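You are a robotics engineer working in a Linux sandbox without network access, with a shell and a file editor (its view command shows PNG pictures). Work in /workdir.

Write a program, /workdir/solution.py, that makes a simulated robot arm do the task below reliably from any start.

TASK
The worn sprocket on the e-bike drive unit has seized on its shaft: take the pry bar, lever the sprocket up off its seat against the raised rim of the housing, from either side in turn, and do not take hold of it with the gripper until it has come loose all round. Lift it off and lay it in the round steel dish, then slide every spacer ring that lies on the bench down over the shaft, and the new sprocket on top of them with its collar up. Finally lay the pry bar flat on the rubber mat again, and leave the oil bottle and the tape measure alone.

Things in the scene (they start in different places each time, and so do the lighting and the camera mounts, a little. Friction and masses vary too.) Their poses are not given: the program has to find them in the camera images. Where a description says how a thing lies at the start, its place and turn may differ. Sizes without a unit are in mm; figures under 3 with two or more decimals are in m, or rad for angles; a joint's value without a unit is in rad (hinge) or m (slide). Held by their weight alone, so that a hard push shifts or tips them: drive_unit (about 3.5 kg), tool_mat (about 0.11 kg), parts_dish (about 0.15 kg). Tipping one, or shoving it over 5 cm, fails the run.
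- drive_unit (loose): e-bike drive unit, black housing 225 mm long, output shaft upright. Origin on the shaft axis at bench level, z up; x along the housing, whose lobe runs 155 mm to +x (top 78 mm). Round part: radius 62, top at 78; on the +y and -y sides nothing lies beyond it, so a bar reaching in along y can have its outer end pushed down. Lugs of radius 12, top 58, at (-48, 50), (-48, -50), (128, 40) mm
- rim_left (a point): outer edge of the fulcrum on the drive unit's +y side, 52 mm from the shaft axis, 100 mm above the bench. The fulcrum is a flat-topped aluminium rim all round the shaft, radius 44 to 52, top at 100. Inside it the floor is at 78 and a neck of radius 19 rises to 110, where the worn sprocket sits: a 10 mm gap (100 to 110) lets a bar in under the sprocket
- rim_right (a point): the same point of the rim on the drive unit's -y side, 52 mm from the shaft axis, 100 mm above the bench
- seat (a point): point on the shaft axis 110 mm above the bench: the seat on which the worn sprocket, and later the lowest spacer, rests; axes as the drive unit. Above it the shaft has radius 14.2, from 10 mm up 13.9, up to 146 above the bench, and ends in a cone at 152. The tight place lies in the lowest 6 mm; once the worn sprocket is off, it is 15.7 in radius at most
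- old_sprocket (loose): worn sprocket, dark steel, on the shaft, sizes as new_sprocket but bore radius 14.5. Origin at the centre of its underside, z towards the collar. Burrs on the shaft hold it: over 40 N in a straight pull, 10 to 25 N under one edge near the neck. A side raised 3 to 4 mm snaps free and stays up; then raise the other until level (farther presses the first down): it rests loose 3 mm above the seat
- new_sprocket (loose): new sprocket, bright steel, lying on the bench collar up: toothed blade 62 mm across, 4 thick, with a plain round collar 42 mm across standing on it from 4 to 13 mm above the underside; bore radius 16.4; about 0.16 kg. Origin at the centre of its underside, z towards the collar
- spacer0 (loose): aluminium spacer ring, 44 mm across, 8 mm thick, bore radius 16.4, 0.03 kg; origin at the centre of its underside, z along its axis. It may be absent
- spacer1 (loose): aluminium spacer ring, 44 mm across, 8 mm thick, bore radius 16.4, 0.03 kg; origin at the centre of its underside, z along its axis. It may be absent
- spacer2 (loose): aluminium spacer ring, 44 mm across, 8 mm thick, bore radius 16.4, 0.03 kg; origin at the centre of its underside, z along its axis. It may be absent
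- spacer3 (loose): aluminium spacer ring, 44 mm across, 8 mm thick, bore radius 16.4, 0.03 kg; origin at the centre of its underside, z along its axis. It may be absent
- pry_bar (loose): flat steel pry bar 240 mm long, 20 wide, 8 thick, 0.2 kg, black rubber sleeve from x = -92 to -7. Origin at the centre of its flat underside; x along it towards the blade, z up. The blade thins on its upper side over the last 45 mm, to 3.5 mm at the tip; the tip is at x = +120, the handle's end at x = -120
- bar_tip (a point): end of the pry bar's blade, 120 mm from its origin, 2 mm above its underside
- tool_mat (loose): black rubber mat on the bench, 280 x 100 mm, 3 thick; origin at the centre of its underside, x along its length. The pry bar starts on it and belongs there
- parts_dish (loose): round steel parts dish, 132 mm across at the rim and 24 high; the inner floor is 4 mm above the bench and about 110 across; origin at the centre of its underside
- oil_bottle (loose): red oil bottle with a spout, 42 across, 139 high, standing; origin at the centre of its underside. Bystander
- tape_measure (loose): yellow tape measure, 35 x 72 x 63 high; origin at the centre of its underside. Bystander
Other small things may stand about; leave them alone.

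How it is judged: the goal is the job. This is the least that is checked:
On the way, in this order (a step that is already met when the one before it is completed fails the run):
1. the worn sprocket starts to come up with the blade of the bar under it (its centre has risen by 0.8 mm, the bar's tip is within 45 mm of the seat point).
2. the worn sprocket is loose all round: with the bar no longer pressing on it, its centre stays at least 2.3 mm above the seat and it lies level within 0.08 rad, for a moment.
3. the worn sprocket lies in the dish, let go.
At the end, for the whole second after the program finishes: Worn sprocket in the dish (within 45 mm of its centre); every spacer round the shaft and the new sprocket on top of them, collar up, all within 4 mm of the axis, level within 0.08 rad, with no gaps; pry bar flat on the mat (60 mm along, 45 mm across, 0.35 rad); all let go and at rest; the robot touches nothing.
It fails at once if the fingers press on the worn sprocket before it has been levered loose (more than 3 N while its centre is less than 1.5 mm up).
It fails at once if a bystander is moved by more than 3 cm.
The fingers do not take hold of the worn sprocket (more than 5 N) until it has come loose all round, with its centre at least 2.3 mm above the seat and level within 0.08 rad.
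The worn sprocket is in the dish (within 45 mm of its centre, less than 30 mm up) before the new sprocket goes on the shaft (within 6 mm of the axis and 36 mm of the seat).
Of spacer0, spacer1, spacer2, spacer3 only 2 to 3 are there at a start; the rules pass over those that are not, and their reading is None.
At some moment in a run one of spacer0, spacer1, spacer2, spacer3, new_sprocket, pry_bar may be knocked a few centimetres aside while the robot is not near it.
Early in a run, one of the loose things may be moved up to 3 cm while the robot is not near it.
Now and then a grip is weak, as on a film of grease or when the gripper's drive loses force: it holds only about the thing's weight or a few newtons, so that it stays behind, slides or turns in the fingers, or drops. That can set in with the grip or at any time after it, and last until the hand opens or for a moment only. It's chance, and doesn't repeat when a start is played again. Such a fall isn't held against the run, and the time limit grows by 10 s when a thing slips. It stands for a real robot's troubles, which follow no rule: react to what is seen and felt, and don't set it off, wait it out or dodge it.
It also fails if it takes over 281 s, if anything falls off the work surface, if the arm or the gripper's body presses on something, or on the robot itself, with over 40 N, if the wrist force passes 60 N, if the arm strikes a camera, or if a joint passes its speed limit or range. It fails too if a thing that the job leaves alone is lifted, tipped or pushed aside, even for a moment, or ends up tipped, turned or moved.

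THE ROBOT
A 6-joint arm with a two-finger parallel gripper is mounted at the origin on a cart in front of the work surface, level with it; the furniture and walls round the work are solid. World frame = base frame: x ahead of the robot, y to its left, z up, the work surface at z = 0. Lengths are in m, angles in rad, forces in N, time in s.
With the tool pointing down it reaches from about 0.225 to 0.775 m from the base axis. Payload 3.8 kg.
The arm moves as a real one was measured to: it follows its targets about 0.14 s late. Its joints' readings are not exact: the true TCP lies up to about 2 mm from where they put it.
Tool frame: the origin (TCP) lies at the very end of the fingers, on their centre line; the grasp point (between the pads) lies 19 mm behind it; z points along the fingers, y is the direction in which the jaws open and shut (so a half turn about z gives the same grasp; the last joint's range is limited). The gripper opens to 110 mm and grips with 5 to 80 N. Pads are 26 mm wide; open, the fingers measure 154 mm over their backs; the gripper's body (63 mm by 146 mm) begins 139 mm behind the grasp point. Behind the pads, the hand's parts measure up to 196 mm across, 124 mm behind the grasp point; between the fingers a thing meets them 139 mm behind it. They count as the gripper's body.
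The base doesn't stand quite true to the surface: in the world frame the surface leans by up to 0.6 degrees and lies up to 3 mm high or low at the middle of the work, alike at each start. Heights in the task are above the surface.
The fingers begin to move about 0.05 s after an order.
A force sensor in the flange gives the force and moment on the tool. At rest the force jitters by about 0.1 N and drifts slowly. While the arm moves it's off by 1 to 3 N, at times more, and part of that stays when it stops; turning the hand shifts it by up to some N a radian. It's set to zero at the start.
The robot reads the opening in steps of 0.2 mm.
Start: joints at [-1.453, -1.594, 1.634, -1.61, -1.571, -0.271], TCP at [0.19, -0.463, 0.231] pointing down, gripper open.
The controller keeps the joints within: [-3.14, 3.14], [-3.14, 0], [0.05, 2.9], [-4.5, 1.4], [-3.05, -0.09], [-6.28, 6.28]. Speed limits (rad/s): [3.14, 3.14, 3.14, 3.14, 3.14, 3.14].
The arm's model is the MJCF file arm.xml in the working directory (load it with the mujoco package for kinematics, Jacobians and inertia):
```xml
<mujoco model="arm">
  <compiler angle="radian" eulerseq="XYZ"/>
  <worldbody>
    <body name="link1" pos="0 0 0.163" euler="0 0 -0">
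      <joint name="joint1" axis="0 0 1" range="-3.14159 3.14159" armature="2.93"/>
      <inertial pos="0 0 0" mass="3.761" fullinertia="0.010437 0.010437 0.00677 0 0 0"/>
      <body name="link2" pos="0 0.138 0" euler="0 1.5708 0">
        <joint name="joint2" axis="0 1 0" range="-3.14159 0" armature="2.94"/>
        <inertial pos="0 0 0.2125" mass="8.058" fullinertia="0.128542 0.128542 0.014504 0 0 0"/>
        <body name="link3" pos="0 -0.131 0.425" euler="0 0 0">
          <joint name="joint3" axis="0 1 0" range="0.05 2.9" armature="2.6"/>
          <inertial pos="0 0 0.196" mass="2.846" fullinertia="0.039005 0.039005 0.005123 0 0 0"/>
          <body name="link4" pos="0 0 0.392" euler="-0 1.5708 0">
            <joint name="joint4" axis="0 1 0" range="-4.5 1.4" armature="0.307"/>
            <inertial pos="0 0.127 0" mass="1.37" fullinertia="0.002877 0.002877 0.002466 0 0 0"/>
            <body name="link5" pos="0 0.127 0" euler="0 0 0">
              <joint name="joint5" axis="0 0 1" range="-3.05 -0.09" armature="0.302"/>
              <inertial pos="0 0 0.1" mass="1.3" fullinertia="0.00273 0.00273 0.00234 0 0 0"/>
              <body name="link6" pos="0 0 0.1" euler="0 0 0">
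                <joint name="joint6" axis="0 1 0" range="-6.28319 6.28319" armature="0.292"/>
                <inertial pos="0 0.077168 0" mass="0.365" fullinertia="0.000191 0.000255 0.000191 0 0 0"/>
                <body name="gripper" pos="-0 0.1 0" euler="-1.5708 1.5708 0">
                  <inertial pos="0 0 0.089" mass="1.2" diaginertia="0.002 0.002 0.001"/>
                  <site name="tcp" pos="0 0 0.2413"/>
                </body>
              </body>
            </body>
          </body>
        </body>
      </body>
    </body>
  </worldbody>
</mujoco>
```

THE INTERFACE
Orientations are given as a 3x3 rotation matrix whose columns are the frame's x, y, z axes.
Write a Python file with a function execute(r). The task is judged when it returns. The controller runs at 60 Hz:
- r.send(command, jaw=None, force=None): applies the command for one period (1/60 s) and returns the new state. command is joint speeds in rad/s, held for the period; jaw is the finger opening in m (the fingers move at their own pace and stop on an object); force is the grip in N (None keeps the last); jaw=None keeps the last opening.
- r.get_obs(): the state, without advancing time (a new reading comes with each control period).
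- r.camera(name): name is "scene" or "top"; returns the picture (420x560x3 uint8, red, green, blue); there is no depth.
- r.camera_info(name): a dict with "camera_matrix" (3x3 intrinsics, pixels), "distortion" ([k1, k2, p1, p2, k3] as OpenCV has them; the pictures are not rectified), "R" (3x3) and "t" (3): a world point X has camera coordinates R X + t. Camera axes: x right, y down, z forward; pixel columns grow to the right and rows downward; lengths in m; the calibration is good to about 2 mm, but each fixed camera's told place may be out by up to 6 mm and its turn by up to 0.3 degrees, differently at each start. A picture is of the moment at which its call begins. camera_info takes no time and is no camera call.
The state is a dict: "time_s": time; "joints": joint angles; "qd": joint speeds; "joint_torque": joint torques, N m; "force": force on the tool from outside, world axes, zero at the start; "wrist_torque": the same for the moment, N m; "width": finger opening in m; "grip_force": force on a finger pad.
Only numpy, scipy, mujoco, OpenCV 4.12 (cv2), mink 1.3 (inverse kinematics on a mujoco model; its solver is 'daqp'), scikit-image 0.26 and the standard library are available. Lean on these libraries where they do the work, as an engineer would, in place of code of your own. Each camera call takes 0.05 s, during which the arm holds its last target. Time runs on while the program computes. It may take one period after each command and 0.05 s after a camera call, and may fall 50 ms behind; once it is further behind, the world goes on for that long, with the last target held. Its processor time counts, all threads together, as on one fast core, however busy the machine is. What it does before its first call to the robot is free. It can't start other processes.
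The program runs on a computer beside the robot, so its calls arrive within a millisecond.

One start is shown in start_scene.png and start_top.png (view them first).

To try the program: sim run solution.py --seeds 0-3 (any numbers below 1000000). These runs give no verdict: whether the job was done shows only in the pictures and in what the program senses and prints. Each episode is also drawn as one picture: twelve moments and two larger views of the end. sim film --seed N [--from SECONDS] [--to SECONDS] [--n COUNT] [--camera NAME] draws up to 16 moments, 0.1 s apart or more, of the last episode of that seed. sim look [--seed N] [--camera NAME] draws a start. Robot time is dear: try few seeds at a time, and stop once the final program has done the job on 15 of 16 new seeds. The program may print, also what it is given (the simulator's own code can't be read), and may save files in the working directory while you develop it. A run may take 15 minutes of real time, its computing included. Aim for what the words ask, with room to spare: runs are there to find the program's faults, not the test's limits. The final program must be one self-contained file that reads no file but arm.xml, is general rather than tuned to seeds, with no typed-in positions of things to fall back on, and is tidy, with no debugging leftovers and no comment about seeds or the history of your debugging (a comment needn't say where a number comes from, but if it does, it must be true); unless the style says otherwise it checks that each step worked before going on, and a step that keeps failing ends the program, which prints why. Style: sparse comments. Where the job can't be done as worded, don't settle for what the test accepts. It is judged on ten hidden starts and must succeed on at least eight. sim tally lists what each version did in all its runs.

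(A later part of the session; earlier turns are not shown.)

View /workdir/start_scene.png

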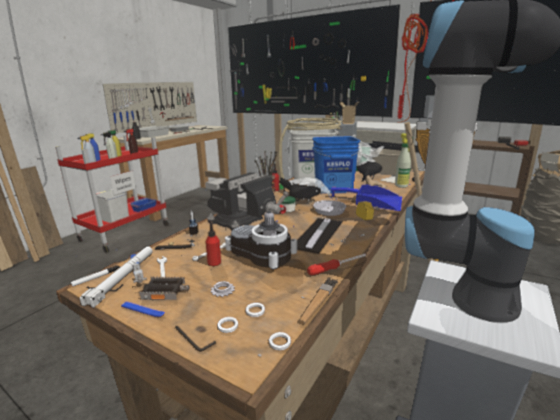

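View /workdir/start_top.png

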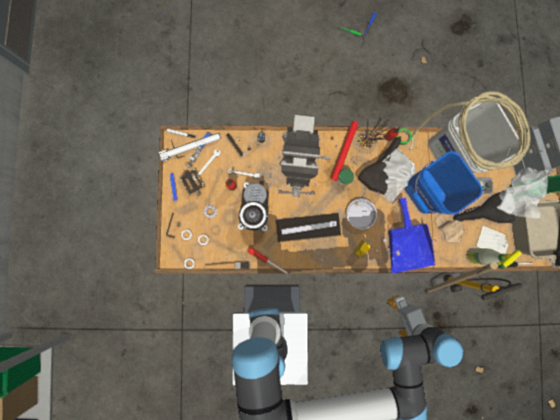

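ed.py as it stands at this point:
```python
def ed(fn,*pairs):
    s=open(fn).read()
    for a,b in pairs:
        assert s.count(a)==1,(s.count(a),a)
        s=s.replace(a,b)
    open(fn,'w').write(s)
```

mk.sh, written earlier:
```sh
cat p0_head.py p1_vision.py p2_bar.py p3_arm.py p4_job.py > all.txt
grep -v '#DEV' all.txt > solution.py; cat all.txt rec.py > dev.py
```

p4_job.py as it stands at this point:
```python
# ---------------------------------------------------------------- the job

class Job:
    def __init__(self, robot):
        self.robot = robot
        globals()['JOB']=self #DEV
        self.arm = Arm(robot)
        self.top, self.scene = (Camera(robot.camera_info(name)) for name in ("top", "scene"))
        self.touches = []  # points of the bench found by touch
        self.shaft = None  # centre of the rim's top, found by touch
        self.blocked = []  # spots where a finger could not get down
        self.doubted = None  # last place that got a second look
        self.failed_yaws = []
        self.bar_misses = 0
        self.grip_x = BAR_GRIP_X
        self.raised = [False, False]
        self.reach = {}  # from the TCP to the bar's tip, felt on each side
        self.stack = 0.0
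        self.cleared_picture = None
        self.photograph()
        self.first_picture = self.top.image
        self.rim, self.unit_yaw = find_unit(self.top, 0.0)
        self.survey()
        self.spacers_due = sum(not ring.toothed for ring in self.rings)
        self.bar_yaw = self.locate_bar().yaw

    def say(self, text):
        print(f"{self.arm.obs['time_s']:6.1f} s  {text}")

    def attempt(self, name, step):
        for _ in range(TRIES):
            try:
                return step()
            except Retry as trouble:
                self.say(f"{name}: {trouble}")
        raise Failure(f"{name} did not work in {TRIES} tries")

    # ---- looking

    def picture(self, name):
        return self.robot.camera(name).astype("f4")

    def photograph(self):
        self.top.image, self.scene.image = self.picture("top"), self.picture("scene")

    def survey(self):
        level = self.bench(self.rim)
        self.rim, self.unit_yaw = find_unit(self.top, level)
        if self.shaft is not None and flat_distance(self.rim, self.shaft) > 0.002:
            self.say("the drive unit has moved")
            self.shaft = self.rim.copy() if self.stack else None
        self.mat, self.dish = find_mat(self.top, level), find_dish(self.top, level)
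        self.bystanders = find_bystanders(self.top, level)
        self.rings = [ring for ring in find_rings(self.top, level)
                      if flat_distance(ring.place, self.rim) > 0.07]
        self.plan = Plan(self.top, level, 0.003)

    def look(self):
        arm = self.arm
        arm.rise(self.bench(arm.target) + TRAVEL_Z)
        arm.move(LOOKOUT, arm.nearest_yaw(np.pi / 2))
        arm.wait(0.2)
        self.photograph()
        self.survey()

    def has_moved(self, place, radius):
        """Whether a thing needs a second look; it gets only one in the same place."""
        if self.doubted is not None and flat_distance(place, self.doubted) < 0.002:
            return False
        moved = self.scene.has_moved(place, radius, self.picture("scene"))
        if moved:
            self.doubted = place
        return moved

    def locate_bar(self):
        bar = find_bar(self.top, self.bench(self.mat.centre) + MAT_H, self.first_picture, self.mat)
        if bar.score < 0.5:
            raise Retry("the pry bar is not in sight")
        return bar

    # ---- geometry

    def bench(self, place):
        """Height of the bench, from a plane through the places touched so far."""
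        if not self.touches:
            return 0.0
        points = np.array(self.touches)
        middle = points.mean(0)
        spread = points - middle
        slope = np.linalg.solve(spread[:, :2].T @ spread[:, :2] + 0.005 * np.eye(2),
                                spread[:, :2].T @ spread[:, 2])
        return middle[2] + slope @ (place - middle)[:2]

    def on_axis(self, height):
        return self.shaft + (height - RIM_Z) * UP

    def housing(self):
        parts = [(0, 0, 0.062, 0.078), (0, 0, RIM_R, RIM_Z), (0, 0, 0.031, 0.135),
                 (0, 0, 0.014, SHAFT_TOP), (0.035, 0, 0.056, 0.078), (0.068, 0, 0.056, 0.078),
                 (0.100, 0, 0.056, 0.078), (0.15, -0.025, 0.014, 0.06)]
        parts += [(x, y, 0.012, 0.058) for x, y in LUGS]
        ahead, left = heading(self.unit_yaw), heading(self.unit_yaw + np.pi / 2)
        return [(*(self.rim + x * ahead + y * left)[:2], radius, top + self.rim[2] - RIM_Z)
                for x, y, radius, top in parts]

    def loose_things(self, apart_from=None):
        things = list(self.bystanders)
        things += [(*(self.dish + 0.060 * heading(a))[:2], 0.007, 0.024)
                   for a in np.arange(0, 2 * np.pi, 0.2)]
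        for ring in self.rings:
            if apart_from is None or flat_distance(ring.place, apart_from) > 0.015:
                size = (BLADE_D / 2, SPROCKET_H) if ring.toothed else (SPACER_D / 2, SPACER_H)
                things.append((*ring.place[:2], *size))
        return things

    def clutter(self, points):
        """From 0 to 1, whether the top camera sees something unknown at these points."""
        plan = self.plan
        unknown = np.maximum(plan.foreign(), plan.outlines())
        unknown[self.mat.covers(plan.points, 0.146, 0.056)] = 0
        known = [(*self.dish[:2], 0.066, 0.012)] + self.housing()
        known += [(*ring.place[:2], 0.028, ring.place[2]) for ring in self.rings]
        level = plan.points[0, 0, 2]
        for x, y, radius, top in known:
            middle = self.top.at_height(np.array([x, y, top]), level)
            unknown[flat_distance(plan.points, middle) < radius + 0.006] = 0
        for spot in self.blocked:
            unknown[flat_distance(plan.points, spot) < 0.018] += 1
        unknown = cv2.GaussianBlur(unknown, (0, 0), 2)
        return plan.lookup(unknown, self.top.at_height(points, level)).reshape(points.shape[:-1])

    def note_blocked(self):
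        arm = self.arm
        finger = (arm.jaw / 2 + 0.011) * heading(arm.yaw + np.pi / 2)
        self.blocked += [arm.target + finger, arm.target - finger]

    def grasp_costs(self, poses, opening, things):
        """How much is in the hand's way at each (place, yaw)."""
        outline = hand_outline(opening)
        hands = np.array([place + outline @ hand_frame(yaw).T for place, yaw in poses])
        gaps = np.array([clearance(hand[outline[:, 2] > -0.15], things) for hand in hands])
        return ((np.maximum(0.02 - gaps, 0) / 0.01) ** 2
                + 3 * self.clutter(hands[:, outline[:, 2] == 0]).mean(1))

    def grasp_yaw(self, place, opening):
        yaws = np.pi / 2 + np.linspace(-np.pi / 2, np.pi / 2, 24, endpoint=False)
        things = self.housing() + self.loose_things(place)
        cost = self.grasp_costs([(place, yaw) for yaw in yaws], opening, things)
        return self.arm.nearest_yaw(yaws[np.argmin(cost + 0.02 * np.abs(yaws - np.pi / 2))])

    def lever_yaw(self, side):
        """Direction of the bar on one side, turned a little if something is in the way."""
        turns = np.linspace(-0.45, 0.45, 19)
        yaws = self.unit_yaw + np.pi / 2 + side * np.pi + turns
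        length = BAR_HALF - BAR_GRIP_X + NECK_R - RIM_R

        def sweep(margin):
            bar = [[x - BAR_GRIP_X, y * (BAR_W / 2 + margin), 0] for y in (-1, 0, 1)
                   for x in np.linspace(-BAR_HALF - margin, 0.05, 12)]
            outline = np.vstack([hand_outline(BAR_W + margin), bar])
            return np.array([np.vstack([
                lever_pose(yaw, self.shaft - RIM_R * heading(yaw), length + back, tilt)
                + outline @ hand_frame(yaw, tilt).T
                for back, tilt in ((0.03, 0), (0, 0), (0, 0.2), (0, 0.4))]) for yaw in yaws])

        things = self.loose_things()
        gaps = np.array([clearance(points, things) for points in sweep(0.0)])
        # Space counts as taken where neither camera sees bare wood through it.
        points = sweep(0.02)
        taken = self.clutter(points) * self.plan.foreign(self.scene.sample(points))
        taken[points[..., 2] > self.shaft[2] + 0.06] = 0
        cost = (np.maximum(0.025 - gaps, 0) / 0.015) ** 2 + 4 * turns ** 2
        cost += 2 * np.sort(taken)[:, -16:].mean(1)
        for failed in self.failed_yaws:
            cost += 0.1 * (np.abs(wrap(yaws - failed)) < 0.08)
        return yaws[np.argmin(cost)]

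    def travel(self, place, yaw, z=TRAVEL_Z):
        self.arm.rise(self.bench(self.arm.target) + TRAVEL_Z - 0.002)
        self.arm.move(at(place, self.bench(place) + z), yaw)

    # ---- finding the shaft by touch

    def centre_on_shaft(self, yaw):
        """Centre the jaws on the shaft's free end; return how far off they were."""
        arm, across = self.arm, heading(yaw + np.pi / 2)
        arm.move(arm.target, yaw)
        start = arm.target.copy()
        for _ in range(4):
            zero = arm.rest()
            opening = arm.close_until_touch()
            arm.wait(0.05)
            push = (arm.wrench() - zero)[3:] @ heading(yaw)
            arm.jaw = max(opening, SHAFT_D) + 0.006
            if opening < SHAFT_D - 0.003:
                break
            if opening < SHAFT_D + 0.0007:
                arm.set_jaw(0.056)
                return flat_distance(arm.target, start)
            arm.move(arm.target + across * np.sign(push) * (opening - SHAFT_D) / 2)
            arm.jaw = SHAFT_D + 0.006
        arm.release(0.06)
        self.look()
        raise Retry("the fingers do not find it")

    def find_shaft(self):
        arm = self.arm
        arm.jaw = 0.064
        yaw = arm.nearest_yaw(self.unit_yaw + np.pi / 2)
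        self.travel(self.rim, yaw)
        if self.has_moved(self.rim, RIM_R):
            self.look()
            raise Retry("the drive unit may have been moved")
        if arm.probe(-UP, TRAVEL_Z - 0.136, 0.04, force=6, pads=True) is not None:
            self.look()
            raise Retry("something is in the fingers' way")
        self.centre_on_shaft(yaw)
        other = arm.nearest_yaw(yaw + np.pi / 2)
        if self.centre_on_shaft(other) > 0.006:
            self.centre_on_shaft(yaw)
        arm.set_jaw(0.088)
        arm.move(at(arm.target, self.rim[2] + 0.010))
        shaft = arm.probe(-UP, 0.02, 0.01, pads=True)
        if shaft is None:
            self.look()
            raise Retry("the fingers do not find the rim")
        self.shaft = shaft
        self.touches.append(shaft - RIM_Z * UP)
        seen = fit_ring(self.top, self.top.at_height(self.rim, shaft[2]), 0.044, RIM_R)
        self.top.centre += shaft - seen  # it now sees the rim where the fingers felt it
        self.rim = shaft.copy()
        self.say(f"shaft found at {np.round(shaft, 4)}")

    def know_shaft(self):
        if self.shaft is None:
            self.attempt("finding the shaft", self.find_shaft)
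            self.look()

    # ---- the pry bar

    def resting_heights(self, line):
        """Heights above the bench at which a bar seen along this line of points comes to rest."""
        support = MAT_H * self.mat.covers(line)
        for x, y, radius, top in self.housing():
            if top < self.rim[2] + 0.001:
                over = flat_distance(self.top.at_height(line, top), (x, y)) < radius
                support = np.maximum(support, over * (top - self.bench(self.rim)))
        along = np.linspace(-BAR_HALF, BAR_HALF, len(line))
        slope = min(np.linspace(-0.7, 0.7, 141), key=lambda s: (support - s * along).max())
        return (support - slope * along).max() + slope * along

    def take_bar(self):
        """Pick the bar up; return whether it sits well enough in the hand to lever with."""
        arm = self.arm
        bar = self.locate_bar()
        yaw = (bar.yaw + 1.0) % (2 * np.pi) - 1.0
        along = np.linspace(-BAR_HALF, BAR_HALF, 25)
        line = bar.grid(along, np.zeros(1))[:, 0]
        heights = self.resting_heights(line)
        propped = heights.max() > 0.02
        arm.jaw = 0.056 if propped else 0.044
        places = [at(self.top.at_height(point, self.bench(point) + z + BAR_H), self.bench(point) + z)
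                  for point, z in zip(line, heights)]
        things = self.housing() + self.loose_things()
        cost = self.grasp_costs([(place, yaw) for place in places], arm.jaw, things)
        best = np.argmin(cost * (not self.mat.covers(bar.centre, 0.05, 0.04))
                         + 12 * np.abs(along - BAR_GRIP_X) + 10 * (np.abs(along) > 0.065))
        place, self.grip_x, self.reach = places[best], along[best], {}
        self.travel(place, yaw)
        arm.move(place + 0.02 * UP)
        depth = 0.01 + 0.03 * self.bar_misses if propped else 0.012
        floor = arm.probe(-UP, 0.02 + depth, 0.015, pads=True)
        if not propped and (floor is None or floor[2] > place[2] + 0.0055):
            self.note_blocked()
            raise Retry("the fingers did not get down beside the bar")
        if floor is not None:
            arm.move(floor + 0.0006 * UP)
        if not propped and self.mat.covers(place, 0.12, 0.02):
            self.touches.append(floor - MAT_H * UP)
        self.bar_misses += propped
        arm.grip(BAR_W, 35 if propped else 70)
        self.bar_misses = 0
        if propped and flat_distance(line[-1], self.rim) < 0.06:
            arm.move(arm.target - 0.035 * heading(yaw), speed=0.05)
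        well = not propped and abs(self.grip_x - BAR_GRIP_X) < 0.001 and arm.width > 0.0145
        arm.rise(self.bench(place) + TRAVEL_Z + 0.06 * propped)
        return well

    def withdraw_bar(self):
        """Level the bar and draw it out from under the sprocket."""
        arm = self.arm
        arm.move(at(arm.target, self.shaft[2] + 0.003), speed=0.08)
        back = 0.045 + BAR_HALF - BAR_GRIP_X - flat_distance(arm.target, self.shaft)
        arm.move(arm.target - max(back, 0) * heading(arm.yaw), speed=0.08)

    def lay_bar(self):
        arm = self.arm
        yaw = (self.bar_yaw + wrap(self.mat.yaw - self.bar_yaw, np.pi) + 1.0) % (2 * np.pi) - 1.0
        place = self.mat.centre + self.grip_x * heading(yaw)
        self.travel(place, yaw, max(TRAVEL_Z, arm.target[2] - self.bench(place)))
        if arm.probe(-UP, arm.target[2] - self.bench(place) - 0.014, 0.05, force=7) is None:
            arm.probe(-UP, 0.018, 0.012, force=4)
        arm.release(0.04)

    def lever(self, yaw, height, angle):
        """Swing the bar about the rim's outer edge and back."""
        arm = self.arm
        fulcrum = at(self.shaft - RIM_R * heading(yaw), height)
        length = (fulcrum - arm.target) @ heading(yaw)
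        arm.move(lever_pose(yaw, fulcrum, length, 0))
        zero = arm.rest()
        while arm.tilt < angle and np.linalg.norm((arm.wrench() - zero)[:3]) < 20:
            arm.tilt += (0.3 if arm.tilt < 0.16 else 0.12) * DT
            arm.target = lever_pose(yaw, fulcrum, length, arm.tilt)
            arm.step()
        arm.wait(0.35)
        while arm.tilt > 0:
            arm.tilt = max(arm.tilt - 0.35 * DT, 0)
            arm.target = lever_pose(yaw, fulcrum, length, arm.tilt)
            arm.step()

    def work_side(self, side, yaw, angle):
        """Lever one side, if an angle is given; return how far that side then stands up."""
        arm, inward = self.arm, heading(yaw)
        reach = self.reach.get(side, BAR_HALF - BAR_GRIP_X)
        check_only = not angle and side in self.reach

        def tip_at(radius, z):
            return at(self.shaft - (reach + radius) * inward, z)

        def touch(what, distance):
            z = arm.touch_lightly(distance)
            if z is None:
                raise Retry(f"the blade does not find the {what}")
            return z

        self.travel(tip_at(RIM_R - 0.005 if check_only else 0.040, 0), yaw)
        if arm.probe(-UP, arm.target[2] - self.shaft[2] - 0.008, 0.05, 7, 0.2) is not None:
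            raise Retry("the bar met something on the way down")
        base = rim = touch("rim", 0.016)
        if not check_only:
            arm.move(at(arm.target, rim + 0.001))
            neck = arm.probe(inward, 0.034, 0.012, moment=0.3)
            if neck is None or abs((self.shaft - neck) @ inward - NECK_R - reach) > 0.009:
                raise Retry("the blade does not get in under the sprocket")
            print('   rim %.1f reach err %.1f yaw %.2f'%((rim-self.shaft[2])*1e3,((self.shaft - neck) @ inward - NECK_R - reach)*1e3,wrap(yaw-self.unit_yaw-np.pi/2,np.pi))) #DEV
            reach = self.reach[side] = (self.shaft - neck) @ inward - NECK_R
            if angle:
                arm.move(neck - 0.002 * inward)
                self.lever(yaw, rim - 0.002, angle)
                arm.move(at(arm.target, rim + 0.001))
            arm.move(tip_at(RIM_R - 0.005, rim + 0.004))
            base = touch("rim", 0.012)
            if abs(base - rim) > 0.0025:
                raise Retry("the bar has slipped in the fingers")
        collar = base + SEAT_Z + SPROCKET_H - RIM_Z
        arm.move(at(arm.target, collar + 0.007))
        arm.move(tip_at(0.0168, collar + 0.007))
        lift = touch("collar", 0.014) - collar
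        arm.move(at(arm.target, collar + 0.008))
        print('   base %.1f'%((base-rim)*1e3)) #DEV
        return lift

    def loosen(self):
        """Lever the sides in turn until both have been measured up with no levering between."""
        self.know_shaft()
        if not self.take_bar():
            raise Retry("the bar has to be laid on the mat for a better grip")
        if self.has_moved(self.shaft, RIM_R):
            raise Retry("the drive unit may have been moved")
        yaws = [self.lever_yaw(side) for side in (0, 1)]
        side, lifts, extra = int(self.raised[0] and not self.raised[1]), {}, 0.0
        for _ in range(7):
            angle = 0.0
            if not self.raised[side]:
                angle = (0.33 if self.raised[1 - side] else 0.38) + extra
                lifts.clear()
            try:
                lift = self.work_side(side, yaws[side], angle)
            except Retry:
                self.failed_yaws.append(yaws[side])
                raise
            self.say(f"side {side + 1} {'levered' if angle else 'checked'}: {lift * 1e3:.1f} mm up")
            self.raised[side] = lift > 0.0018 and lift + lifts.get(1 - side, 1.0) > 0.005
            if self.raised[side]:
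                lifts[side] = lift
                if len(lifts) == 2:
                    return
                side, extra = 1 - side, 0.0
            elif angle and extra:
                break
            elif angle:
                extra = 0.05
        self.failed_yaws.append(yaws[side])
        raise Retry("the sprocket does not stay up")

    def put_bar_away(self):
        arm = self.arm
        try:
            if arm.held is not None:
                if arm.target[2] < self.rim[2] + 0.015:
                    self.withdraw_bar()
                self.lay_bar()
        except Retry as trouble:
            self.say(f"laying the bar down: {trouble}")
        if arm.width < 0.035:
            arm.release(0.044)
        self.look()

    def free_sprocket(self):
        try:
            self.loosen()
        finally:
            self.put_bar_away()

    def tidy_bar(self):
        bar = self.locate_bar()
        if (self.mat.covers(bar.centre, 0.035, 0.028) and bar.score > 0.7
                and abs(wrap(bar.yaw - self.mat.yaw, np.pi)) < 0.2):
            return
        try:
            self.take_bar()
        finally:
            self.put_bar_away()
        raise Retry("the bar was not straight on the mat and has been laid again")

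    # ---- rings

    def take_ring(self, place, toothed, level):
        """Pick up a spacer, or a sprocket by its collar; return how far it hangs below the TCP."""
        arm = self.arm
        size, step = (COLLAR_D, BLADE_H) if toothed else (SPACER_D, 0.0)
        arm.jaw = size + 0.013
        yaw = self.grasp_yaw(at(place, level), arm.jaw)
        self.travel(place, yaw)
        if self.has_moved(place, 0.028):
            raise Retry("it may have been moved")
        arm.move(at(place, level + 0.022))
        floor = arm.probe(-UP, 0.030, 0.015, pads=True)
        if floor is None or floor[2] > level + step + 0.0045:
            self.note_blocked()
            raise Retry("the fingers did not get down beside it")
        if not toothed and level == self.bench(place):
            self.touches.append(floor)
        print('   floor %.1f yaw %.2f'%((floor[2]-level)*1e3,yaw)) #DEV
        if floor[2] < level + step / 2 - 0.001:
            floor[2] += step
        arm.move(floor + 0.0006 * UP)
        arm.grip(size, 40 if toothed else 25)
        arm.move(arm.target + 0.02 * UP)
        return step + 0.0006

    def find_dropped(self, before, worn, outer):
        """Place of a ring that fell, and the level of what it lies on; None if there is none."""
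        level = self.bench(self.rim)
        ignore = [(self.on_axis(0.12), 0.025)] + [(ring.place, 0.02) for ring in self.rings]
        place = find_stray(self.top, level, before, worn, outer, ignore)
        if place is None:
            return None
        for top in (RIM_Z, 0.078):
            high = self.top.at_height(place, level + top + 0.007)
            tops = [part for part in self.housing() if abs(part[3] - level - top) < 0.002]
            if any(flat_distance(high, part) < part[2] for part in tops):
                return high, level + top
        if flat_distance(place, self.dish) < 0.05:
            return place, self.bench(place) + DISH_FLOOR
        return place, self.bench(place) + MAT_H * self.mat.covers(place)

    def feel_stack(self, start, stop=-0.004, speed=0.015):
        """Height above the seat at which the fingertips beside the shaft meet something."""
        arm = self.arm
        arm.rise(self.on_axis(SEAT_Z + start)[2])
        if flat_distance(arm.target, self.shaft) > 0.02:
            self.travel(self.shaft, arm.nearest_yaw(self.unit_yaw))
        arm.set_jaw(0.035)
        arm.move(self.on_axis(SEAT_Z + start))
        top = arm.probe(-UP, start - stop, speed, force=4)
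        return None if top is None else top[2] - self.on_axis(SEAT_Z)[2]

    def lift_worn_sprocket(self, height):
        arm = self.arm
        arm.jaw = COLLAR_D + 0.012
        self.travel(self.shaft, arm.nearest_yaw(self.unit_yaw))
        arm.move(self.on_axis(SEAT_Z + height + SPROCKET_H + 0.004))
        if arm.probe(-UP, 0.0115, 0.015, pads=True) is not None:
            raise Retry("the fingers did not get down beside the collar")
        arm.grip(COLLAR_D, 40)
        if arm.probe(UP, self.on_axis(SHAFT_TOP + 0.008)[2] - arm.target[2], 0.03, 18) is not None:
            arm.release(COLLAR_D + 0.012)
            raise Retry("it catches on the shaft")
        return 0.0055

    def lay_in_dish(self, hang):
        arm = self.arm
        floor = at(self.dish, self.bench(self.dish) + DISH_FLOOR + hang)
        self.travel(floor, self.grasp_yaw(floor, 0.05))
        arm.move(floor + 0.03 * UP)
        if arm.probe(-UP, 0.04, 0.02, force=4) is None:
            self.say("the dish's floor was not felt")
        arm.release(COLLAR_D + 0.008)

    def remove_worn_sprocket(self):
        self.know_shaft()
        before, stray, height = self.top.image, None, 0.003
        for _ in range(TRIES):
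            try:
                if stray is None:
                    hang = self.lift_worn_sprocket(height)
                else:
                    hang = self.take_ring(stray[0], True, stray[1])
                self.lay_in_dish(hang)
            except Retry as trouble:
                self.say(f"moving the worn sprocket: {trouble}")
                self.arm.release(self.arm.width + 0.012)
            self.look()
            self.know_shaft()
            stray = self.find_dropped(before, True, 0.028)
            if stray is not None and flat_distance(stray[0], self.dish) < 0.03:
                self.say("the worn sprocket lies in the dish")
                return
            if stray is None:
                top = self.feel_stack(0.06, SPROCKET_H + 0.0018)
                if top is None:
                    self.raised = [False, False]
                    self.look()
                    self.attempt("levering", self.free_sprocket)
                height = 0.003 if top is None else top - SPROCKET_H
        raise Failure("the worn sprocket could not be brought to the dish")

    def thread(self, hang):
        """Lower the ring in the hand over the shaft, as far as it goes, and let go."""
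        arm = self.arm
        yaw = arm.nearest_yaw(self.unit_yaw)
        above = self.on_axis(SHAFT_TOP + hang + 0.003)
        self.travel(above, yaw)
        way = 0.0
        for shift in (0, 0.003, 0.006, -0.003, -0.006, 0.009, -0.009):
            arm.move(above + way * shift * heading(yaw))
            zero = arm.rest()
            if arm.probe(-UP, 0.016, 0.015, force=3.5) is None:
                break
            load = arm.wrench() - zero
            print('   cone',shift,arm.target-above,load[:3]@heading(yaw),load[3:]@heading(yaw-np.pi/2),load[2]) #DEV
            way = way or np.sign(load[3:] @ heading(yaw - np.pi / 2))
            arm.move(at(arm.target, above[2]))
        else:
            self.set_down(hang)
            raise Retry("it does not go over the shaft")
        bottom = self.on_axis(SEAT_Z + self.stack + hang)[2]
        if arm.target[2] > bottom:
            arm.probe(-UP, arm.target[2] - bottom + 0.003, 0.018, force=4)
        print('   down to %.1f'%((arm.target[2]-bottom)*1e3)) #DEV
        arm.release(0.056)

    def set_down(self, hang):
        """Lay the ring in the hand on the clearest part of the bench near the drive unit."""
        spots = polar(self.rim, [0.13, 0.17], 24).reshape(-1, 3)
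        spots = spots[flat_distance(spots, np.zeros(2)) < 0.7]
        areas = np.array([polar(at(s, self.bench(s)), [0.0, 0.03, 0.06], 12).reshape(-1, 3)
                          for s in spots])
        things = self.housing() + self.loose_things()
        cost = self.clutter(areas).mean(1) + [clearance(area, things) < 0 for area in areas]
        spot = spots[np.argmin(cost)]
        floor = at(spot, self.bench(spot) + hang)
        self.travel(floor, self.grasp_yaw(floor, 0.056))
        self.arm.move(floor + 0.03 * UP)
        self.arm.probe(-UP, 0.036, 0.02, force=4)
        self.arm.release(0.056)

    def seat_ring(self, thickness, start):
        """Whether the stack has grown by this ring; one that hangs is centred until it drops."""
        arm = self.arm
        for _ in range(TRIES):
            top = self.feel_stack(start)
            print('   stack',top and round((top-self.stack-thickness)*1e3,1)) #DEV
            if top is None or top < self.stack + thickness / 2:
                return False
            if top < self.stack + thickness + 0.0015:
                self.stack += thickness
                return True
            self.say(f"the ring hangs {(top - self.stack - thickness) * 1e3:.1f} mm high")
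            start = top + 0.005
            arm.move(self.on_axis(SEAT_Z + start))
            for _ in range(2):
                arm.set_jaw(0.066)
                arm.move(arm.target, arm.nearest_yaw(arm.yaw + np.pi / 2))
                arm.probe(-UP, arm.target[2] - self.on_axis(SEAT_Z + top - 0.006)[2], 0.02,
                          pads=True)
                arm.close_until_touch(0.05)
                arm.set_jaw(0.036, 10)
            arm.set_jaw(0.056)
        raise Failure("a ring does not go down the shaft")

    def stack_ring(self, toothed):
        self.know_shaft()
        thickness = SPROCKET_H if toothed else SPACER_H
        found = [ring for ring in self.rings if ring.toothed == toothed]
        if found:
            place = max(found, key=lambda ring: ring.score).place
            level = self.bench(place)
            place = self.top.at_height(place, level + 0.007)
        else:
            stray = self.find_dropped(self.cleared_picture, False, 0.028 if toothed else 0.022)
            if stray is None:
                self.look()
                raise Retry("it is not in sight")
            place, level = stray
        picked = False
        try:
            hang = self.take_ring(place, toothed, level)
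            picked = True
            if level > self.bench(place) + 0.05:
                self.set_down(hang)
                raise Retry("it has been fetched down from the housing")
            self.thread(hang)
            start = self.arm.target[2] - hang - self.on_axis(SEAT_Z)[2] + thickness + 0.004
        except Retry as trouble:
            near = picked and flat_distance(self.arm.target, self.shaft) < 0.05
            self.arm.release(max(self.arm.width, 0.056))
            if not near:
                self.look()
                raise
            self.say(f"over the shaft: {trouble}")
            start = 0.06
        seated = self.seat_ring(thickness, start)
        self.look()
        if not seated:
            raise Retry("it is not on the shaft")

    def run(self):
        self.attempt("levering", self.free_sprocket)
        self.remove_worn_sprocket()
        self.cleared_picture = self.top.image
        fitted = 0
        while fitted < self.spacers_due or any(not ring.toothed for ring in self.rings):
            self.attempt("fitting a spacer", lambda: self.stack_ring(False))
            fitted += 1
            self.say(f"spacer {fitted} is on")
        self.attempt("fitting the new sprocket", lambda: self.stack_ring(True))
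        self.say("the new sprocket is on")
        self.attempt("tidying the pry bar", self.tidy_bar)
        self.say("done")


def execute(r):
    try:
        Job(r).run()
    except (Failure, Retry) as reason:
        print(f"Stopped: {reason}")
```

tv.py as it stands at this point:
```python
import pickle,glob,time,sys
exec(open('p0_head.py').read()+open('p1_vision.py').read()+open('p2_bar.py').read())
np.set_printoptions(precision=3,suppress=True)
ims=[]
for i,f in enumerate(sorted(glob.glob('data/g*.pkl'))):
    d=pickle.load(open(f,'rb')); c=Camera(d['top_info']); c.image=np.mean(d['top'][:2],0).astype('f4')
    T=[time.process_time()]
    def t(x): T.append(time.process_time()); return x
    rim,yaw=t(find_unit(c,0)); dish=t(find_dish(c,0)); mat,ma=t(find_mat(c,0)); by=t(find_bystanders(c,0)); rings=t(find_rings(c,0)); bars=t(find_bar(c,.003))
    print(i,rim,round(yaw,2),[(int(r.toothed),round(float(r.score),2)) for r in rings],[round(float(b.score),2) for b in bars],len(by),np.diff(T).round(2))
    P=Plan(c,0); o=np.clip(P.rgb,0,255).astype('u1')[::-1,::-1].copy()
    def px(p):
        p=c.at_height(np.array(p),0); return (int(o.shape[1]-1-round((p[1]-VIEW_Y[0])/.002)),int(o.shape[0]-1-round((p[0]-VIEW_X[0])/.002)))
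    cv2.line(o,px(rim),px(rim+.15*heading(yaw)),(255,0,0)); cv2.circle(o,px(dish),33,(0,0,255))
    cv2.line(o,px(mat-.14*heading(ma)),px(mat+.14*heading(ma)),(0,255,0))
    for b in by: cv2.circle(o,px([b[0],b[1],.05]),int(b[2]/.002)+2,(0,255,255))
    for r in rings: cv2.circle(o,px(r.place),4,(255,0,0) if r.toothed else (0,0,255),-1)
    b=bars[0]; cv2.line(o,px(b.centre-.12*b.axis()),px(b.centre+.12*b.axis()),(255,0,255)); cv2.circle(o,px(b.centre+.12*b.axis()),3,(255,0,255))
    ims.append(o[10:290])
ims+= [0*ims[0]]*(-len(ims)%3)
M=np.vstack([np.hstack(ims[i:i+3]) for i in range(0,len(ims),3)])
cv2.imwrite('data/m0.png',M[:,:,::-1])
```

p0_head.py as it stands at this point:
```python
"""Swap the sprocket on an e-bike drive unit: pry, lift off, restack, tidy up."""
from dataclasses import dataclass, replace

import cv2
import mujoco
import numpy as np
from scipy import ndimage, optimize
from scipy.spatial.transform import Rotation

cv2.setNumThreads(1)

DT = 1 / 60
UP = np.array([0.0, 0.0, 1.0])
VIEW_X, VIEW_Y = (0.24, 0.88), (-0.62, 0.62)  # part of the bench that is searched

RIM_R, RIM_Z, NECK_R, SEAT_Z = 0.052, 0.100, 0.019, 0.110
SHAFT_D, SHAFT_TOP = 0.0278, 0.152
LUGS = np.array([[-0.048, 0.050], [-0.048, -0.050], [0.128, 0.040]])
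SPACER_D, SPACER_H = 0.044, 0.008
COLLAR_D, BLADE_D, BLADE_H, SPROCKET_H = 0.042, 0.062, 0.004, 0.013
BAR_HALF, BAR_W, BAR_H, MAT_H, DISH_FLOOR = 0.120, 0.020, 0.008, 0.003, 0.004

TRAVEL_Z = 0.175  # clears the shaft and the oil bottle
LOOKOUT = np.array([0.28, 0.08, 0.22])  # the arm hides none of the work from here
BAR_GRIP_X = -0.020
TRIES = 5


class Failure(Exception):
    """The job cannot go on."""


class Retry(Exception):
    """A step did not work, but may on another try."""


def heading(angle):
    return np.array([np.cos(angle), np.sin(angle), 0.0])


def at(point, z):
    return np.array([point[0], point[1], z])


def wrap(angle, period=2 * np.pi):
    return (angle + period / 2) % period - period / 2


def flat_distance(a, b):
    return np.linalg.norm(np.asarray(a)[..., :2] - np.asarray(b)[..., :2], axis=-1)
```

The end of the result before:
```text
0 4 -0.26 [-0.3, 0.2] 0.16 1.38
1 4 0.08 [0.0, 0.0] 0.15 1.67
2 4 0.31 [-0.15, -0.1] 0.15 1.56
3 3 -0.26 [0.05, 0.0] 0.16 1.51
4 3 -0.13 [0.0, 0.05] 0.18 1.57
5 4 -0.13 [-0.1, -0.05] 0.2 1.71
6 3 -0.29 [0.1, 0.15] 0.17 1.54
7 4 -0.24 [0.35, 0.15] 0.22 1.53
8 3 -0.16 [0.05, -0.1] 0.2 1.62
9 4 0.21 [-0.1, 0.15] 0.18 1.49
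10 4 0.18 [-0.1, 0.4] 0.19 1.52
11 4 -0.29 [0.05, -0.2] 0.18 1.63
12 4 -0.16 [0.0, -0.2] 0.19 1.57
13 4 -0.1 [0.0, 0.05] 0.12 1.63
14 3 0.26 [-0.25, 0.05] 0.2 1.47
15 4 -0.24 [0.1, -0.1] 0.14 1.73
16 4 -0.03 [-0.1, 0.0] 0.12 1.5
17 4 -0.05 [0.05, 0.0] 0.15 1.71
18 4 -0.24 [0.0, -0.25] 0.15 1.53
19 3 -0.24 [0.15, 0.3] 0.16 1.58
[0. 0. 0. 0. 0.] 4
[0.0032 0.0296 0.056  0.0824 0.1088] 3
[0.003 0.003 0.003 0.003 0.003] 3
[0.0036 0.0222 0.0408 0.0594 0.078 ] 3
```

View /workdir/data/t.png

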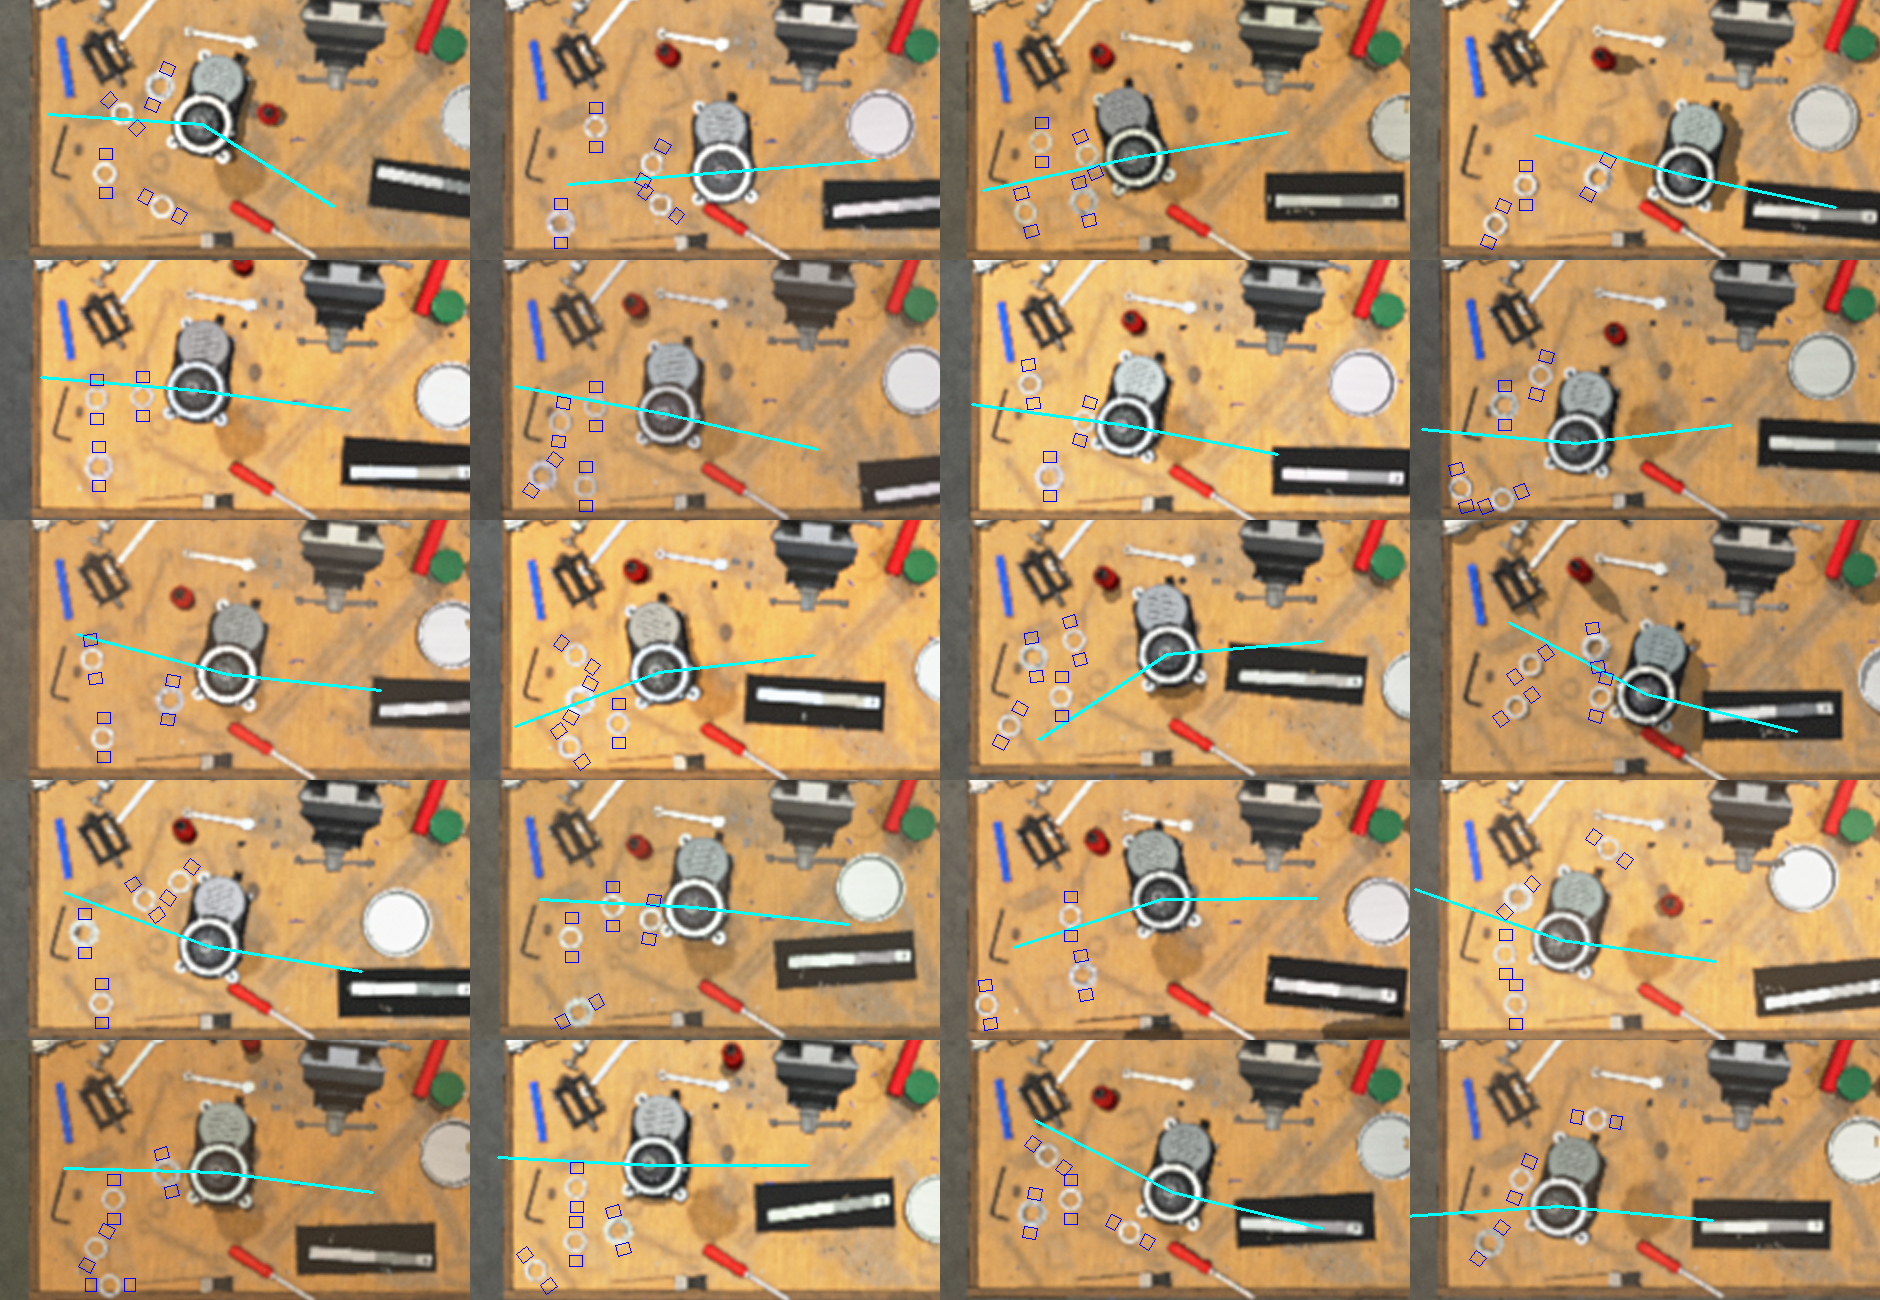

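```bash
cd /workdir; python - <<'E'
from ed import ed
ed('p4_job.py',('''        things = self.loose_things()
        gaps = np.array([clearance(points, things) for points in sweep(0.0)])
''','''        cost = 4 * turns ** 2
        for things, margin in ((self.bystanders, 0.025), (self.loose_things(), 0.008)):
            if things:
                gaps = np.array([clearance(points, things) for points in sweep(0.0)])
                cost += (np.maximum(margin - gaps, 0) / 0.012) ** 2
'''),('''        cost = (np.maximum(0.025 - gaps, 0) / 0.015) ** 2 + 4 * turns ** 2
''',''),
('''        def touch(what, distance):
''','''        def touch(what, distance):
            if arm.obs["grip_force"] < BAR_SQUEEZE / 2:
                raise Retry("the grip on the bar has gone weak")
'''),("35 if propped else 70","BAR_SQUEEZE / 2 if propped else BAR_SQUEEZE"))
ed('p0_head.py',("BAR_GRIP_X = -0.020\n","BAR_GRIP_X, BAR_SQUEEZE = -0.020, 70.0\n"))
E
cat > plans.txt <<'E'
PLANS={2:[('bar',lambda a:a.tilt>.25,.3),('worn',lambda a:_d()>.12,.25)],
3:[('bar',lambda a:a.yaw>3.4,.25)],
4:[('bar',lambda a:a.place[2]>.17 and _d()<.25,.25),('spacer',lambda a:_d()<.03,.2)],
1:[('spacer',lambda a:a.place[2]>.17 and _d()<.075,.2),('new',lambda a:_d()<.11,.2)]}
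E
sh mk.sh; python a9.py | head -20 | cut -d' ' -f1,4,5 | tr '\n' ';'; time sim run devi.py --seeds 1-4 | grep -v -e '^       \(base\|floor\|down\|stack\)'
```

```text
0 [-0.3, 0.2];1 [0.0, 0.0];2 [-0.15, 0.05];3 [0.05, 0.0];4 [0.0, 0.05];5 [-0.1, 0.05];6 [0.1, 0.15];7 [0.35, -0.15];8 [0.05, 0.05];9 [-0.1, 0.15];10 [-0.1, 0.0];11 [0.05, 0.05];12 [0.0, 0.15];13 [0.0, 0.05];14 [-0.25, -0.05];15 [0.1, -0.1];16 [-0.1, 0.05];17 [0.05, 0.0];18 [0.0, -0.05];19 [0.15, 0.3];seed 1: ran (108.54 s, 3.62 s of it while the program computed)
  peaks (forces smoothed over 0.04 s; joint_speed as a share of its limit): {'wrist_N': 12.04, 'joint_speed': 0.61}
  printed:
      14.0 s  shaft found at [0.5261 0.1527 0.1   ]
       rim 3.5 reach err -3.8 yaw -0.15
      47.3 s  levering: the blade does not find the rim
      58.7 s  laying the bar down: it slipped out of the fingers
      61.8 s  levering: the bar has to be laid on the mat for a better grip
      76.9 s  levering: the bar has to be laid on the mat for a better grip
      91.8 s  levering: the bar has to be laid on the mat for a better grip
     106.7 s  levering: the bar has to be laid on the mat for a better grip
    Stopped: levering did not work in 5 tries
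    log data/r1606535558.pkl wall 483 cam 15
       dips [np.float64(22.3), np.float64(22.3), np.float64(22.4), np.float64(53.8), np.float64(53.8), np.float64(53.8)]
seed 2: ran (184.97 s, 4.55 s of it while the program computed)
  peaks (forces smoothed over 0.04 s; joint_speed as a share of its limit): {'wrist_N': 14.04, 'joint_speed': 0.67}
  printed:
      13.2 s  shaft found at [0.4852 0.0066 0.1015]
       rim 2.3 reach err -0.7 yaw 0.05
       INJECT bar 0.3 30.6 [ 0.452  -0.1472  0.0769]
      33.5 s  levering: it slipped out of the fingers
       INJECT worn 0.25 39.7 [ 0.4508 -0.1498  0.04  ]
      51.6 s  levering: the bar has to be laid on the mat for a better grip
       rim 2.5 reach err -1.4 yaw -0.05
      73.1 s  side 1 levered: 3.7 mm up
       rim 1.6 reach err -3.1 yaw 0.00
      90.0 s  side 2 levered: 3.0 mm up
      98.7 s  side 1 checked: 2.7 mm up
     121.6 s  the worn sprocket lies in the dish
     138.2 s  spacer 1 is on
     153.6 s  spacer 2 is on
     168.1 s  the new sprocket is on
     183.1 s  tidying the pry bar: the bar was not straight on the mat and has been laid again
     183.1 s  done
    log data/r1726425356.pkl wall 602 cam 25
       dips []
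seed 3: ran (89.04 s, 3.81 s of it while the program computed)
  peaks (forces smoothed over 0.04 s; joint_speed as a share of its limit): {'wrist_N': 10.09, 'joint_speed': 0.59}
  printed:
      13.6 s  shaft found at [0.4945 0.0553 0.101 ]
      25.7 s  levering: it slipped out of the fingers
      41.2 s  levering: the bar has to be laid on the mat for a better grip
      56.6 s  levering: the bar has to be laid on the mat for a better grip
      72.0 s  levering: the bar has to be laid on the mat for a better grip
      87.3 s  levering: the bar has to be laid on the mat for a better grip
    Stopped: levering did not work in 5 tries
    log data/r1445414417.pkl wall 321 cam 16
       dips []
seed 4: ran (163.72 s, 4.54 s of it while the program computed)
  peaks (forces smoothed over 0.04 s; joint_speed as a share of its limit): {'wrist_N': 11.15, 'joint_speed': 0.68}
  printed:
      14.2 s  shaft found at [0.511  0.1733 0.1002]
       INJECT bar 0.25 23.8 [ 0.4586 -0.0665  0.1769]
      25.8 s  levering: it slipped out of the fingers
      44.4 s  levering: the bar has to be laid on the mat for a better grip
       rim 2.3 reach err -3.3 yaw 0.10
      66.7 s  side 1 levered: 4.0 mm up
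       rim 1.7 reach err -2.6 yaw 0.15
      83.4 s  side 2 levered: 3.5 mm up
      92.2 s  side 1 checked: 2.8 mm up
     116.5 s  the worn sprocket lies in the dish
       INJECT spacer 0.2 124.7 [0.5214 0.1979 0.175 ]
     125.5 s  over the shaft: it slipped out of the fingers
     132.0 s  spacer 1 is on
     147.5 s  spacer 2 is on
     161.8 s  the new sprocket is on
     161.8 s  done
    log data/r1657957181.pkl wall 533 cam 26
       dips []
seed 1 drawn, picture: /workdir/pics/film_38_1.png
seed 2 drawn, picture: /workdir/pics/film_38_2.png
seed 3 drawn, picture: /workdir/pics/film_38_3.png
seed 4 drawn, picture: /workdir/pics/film_38_4.png
4 run

real	10m24.043s
user	0m0.044s
sys	0m0.017s
```

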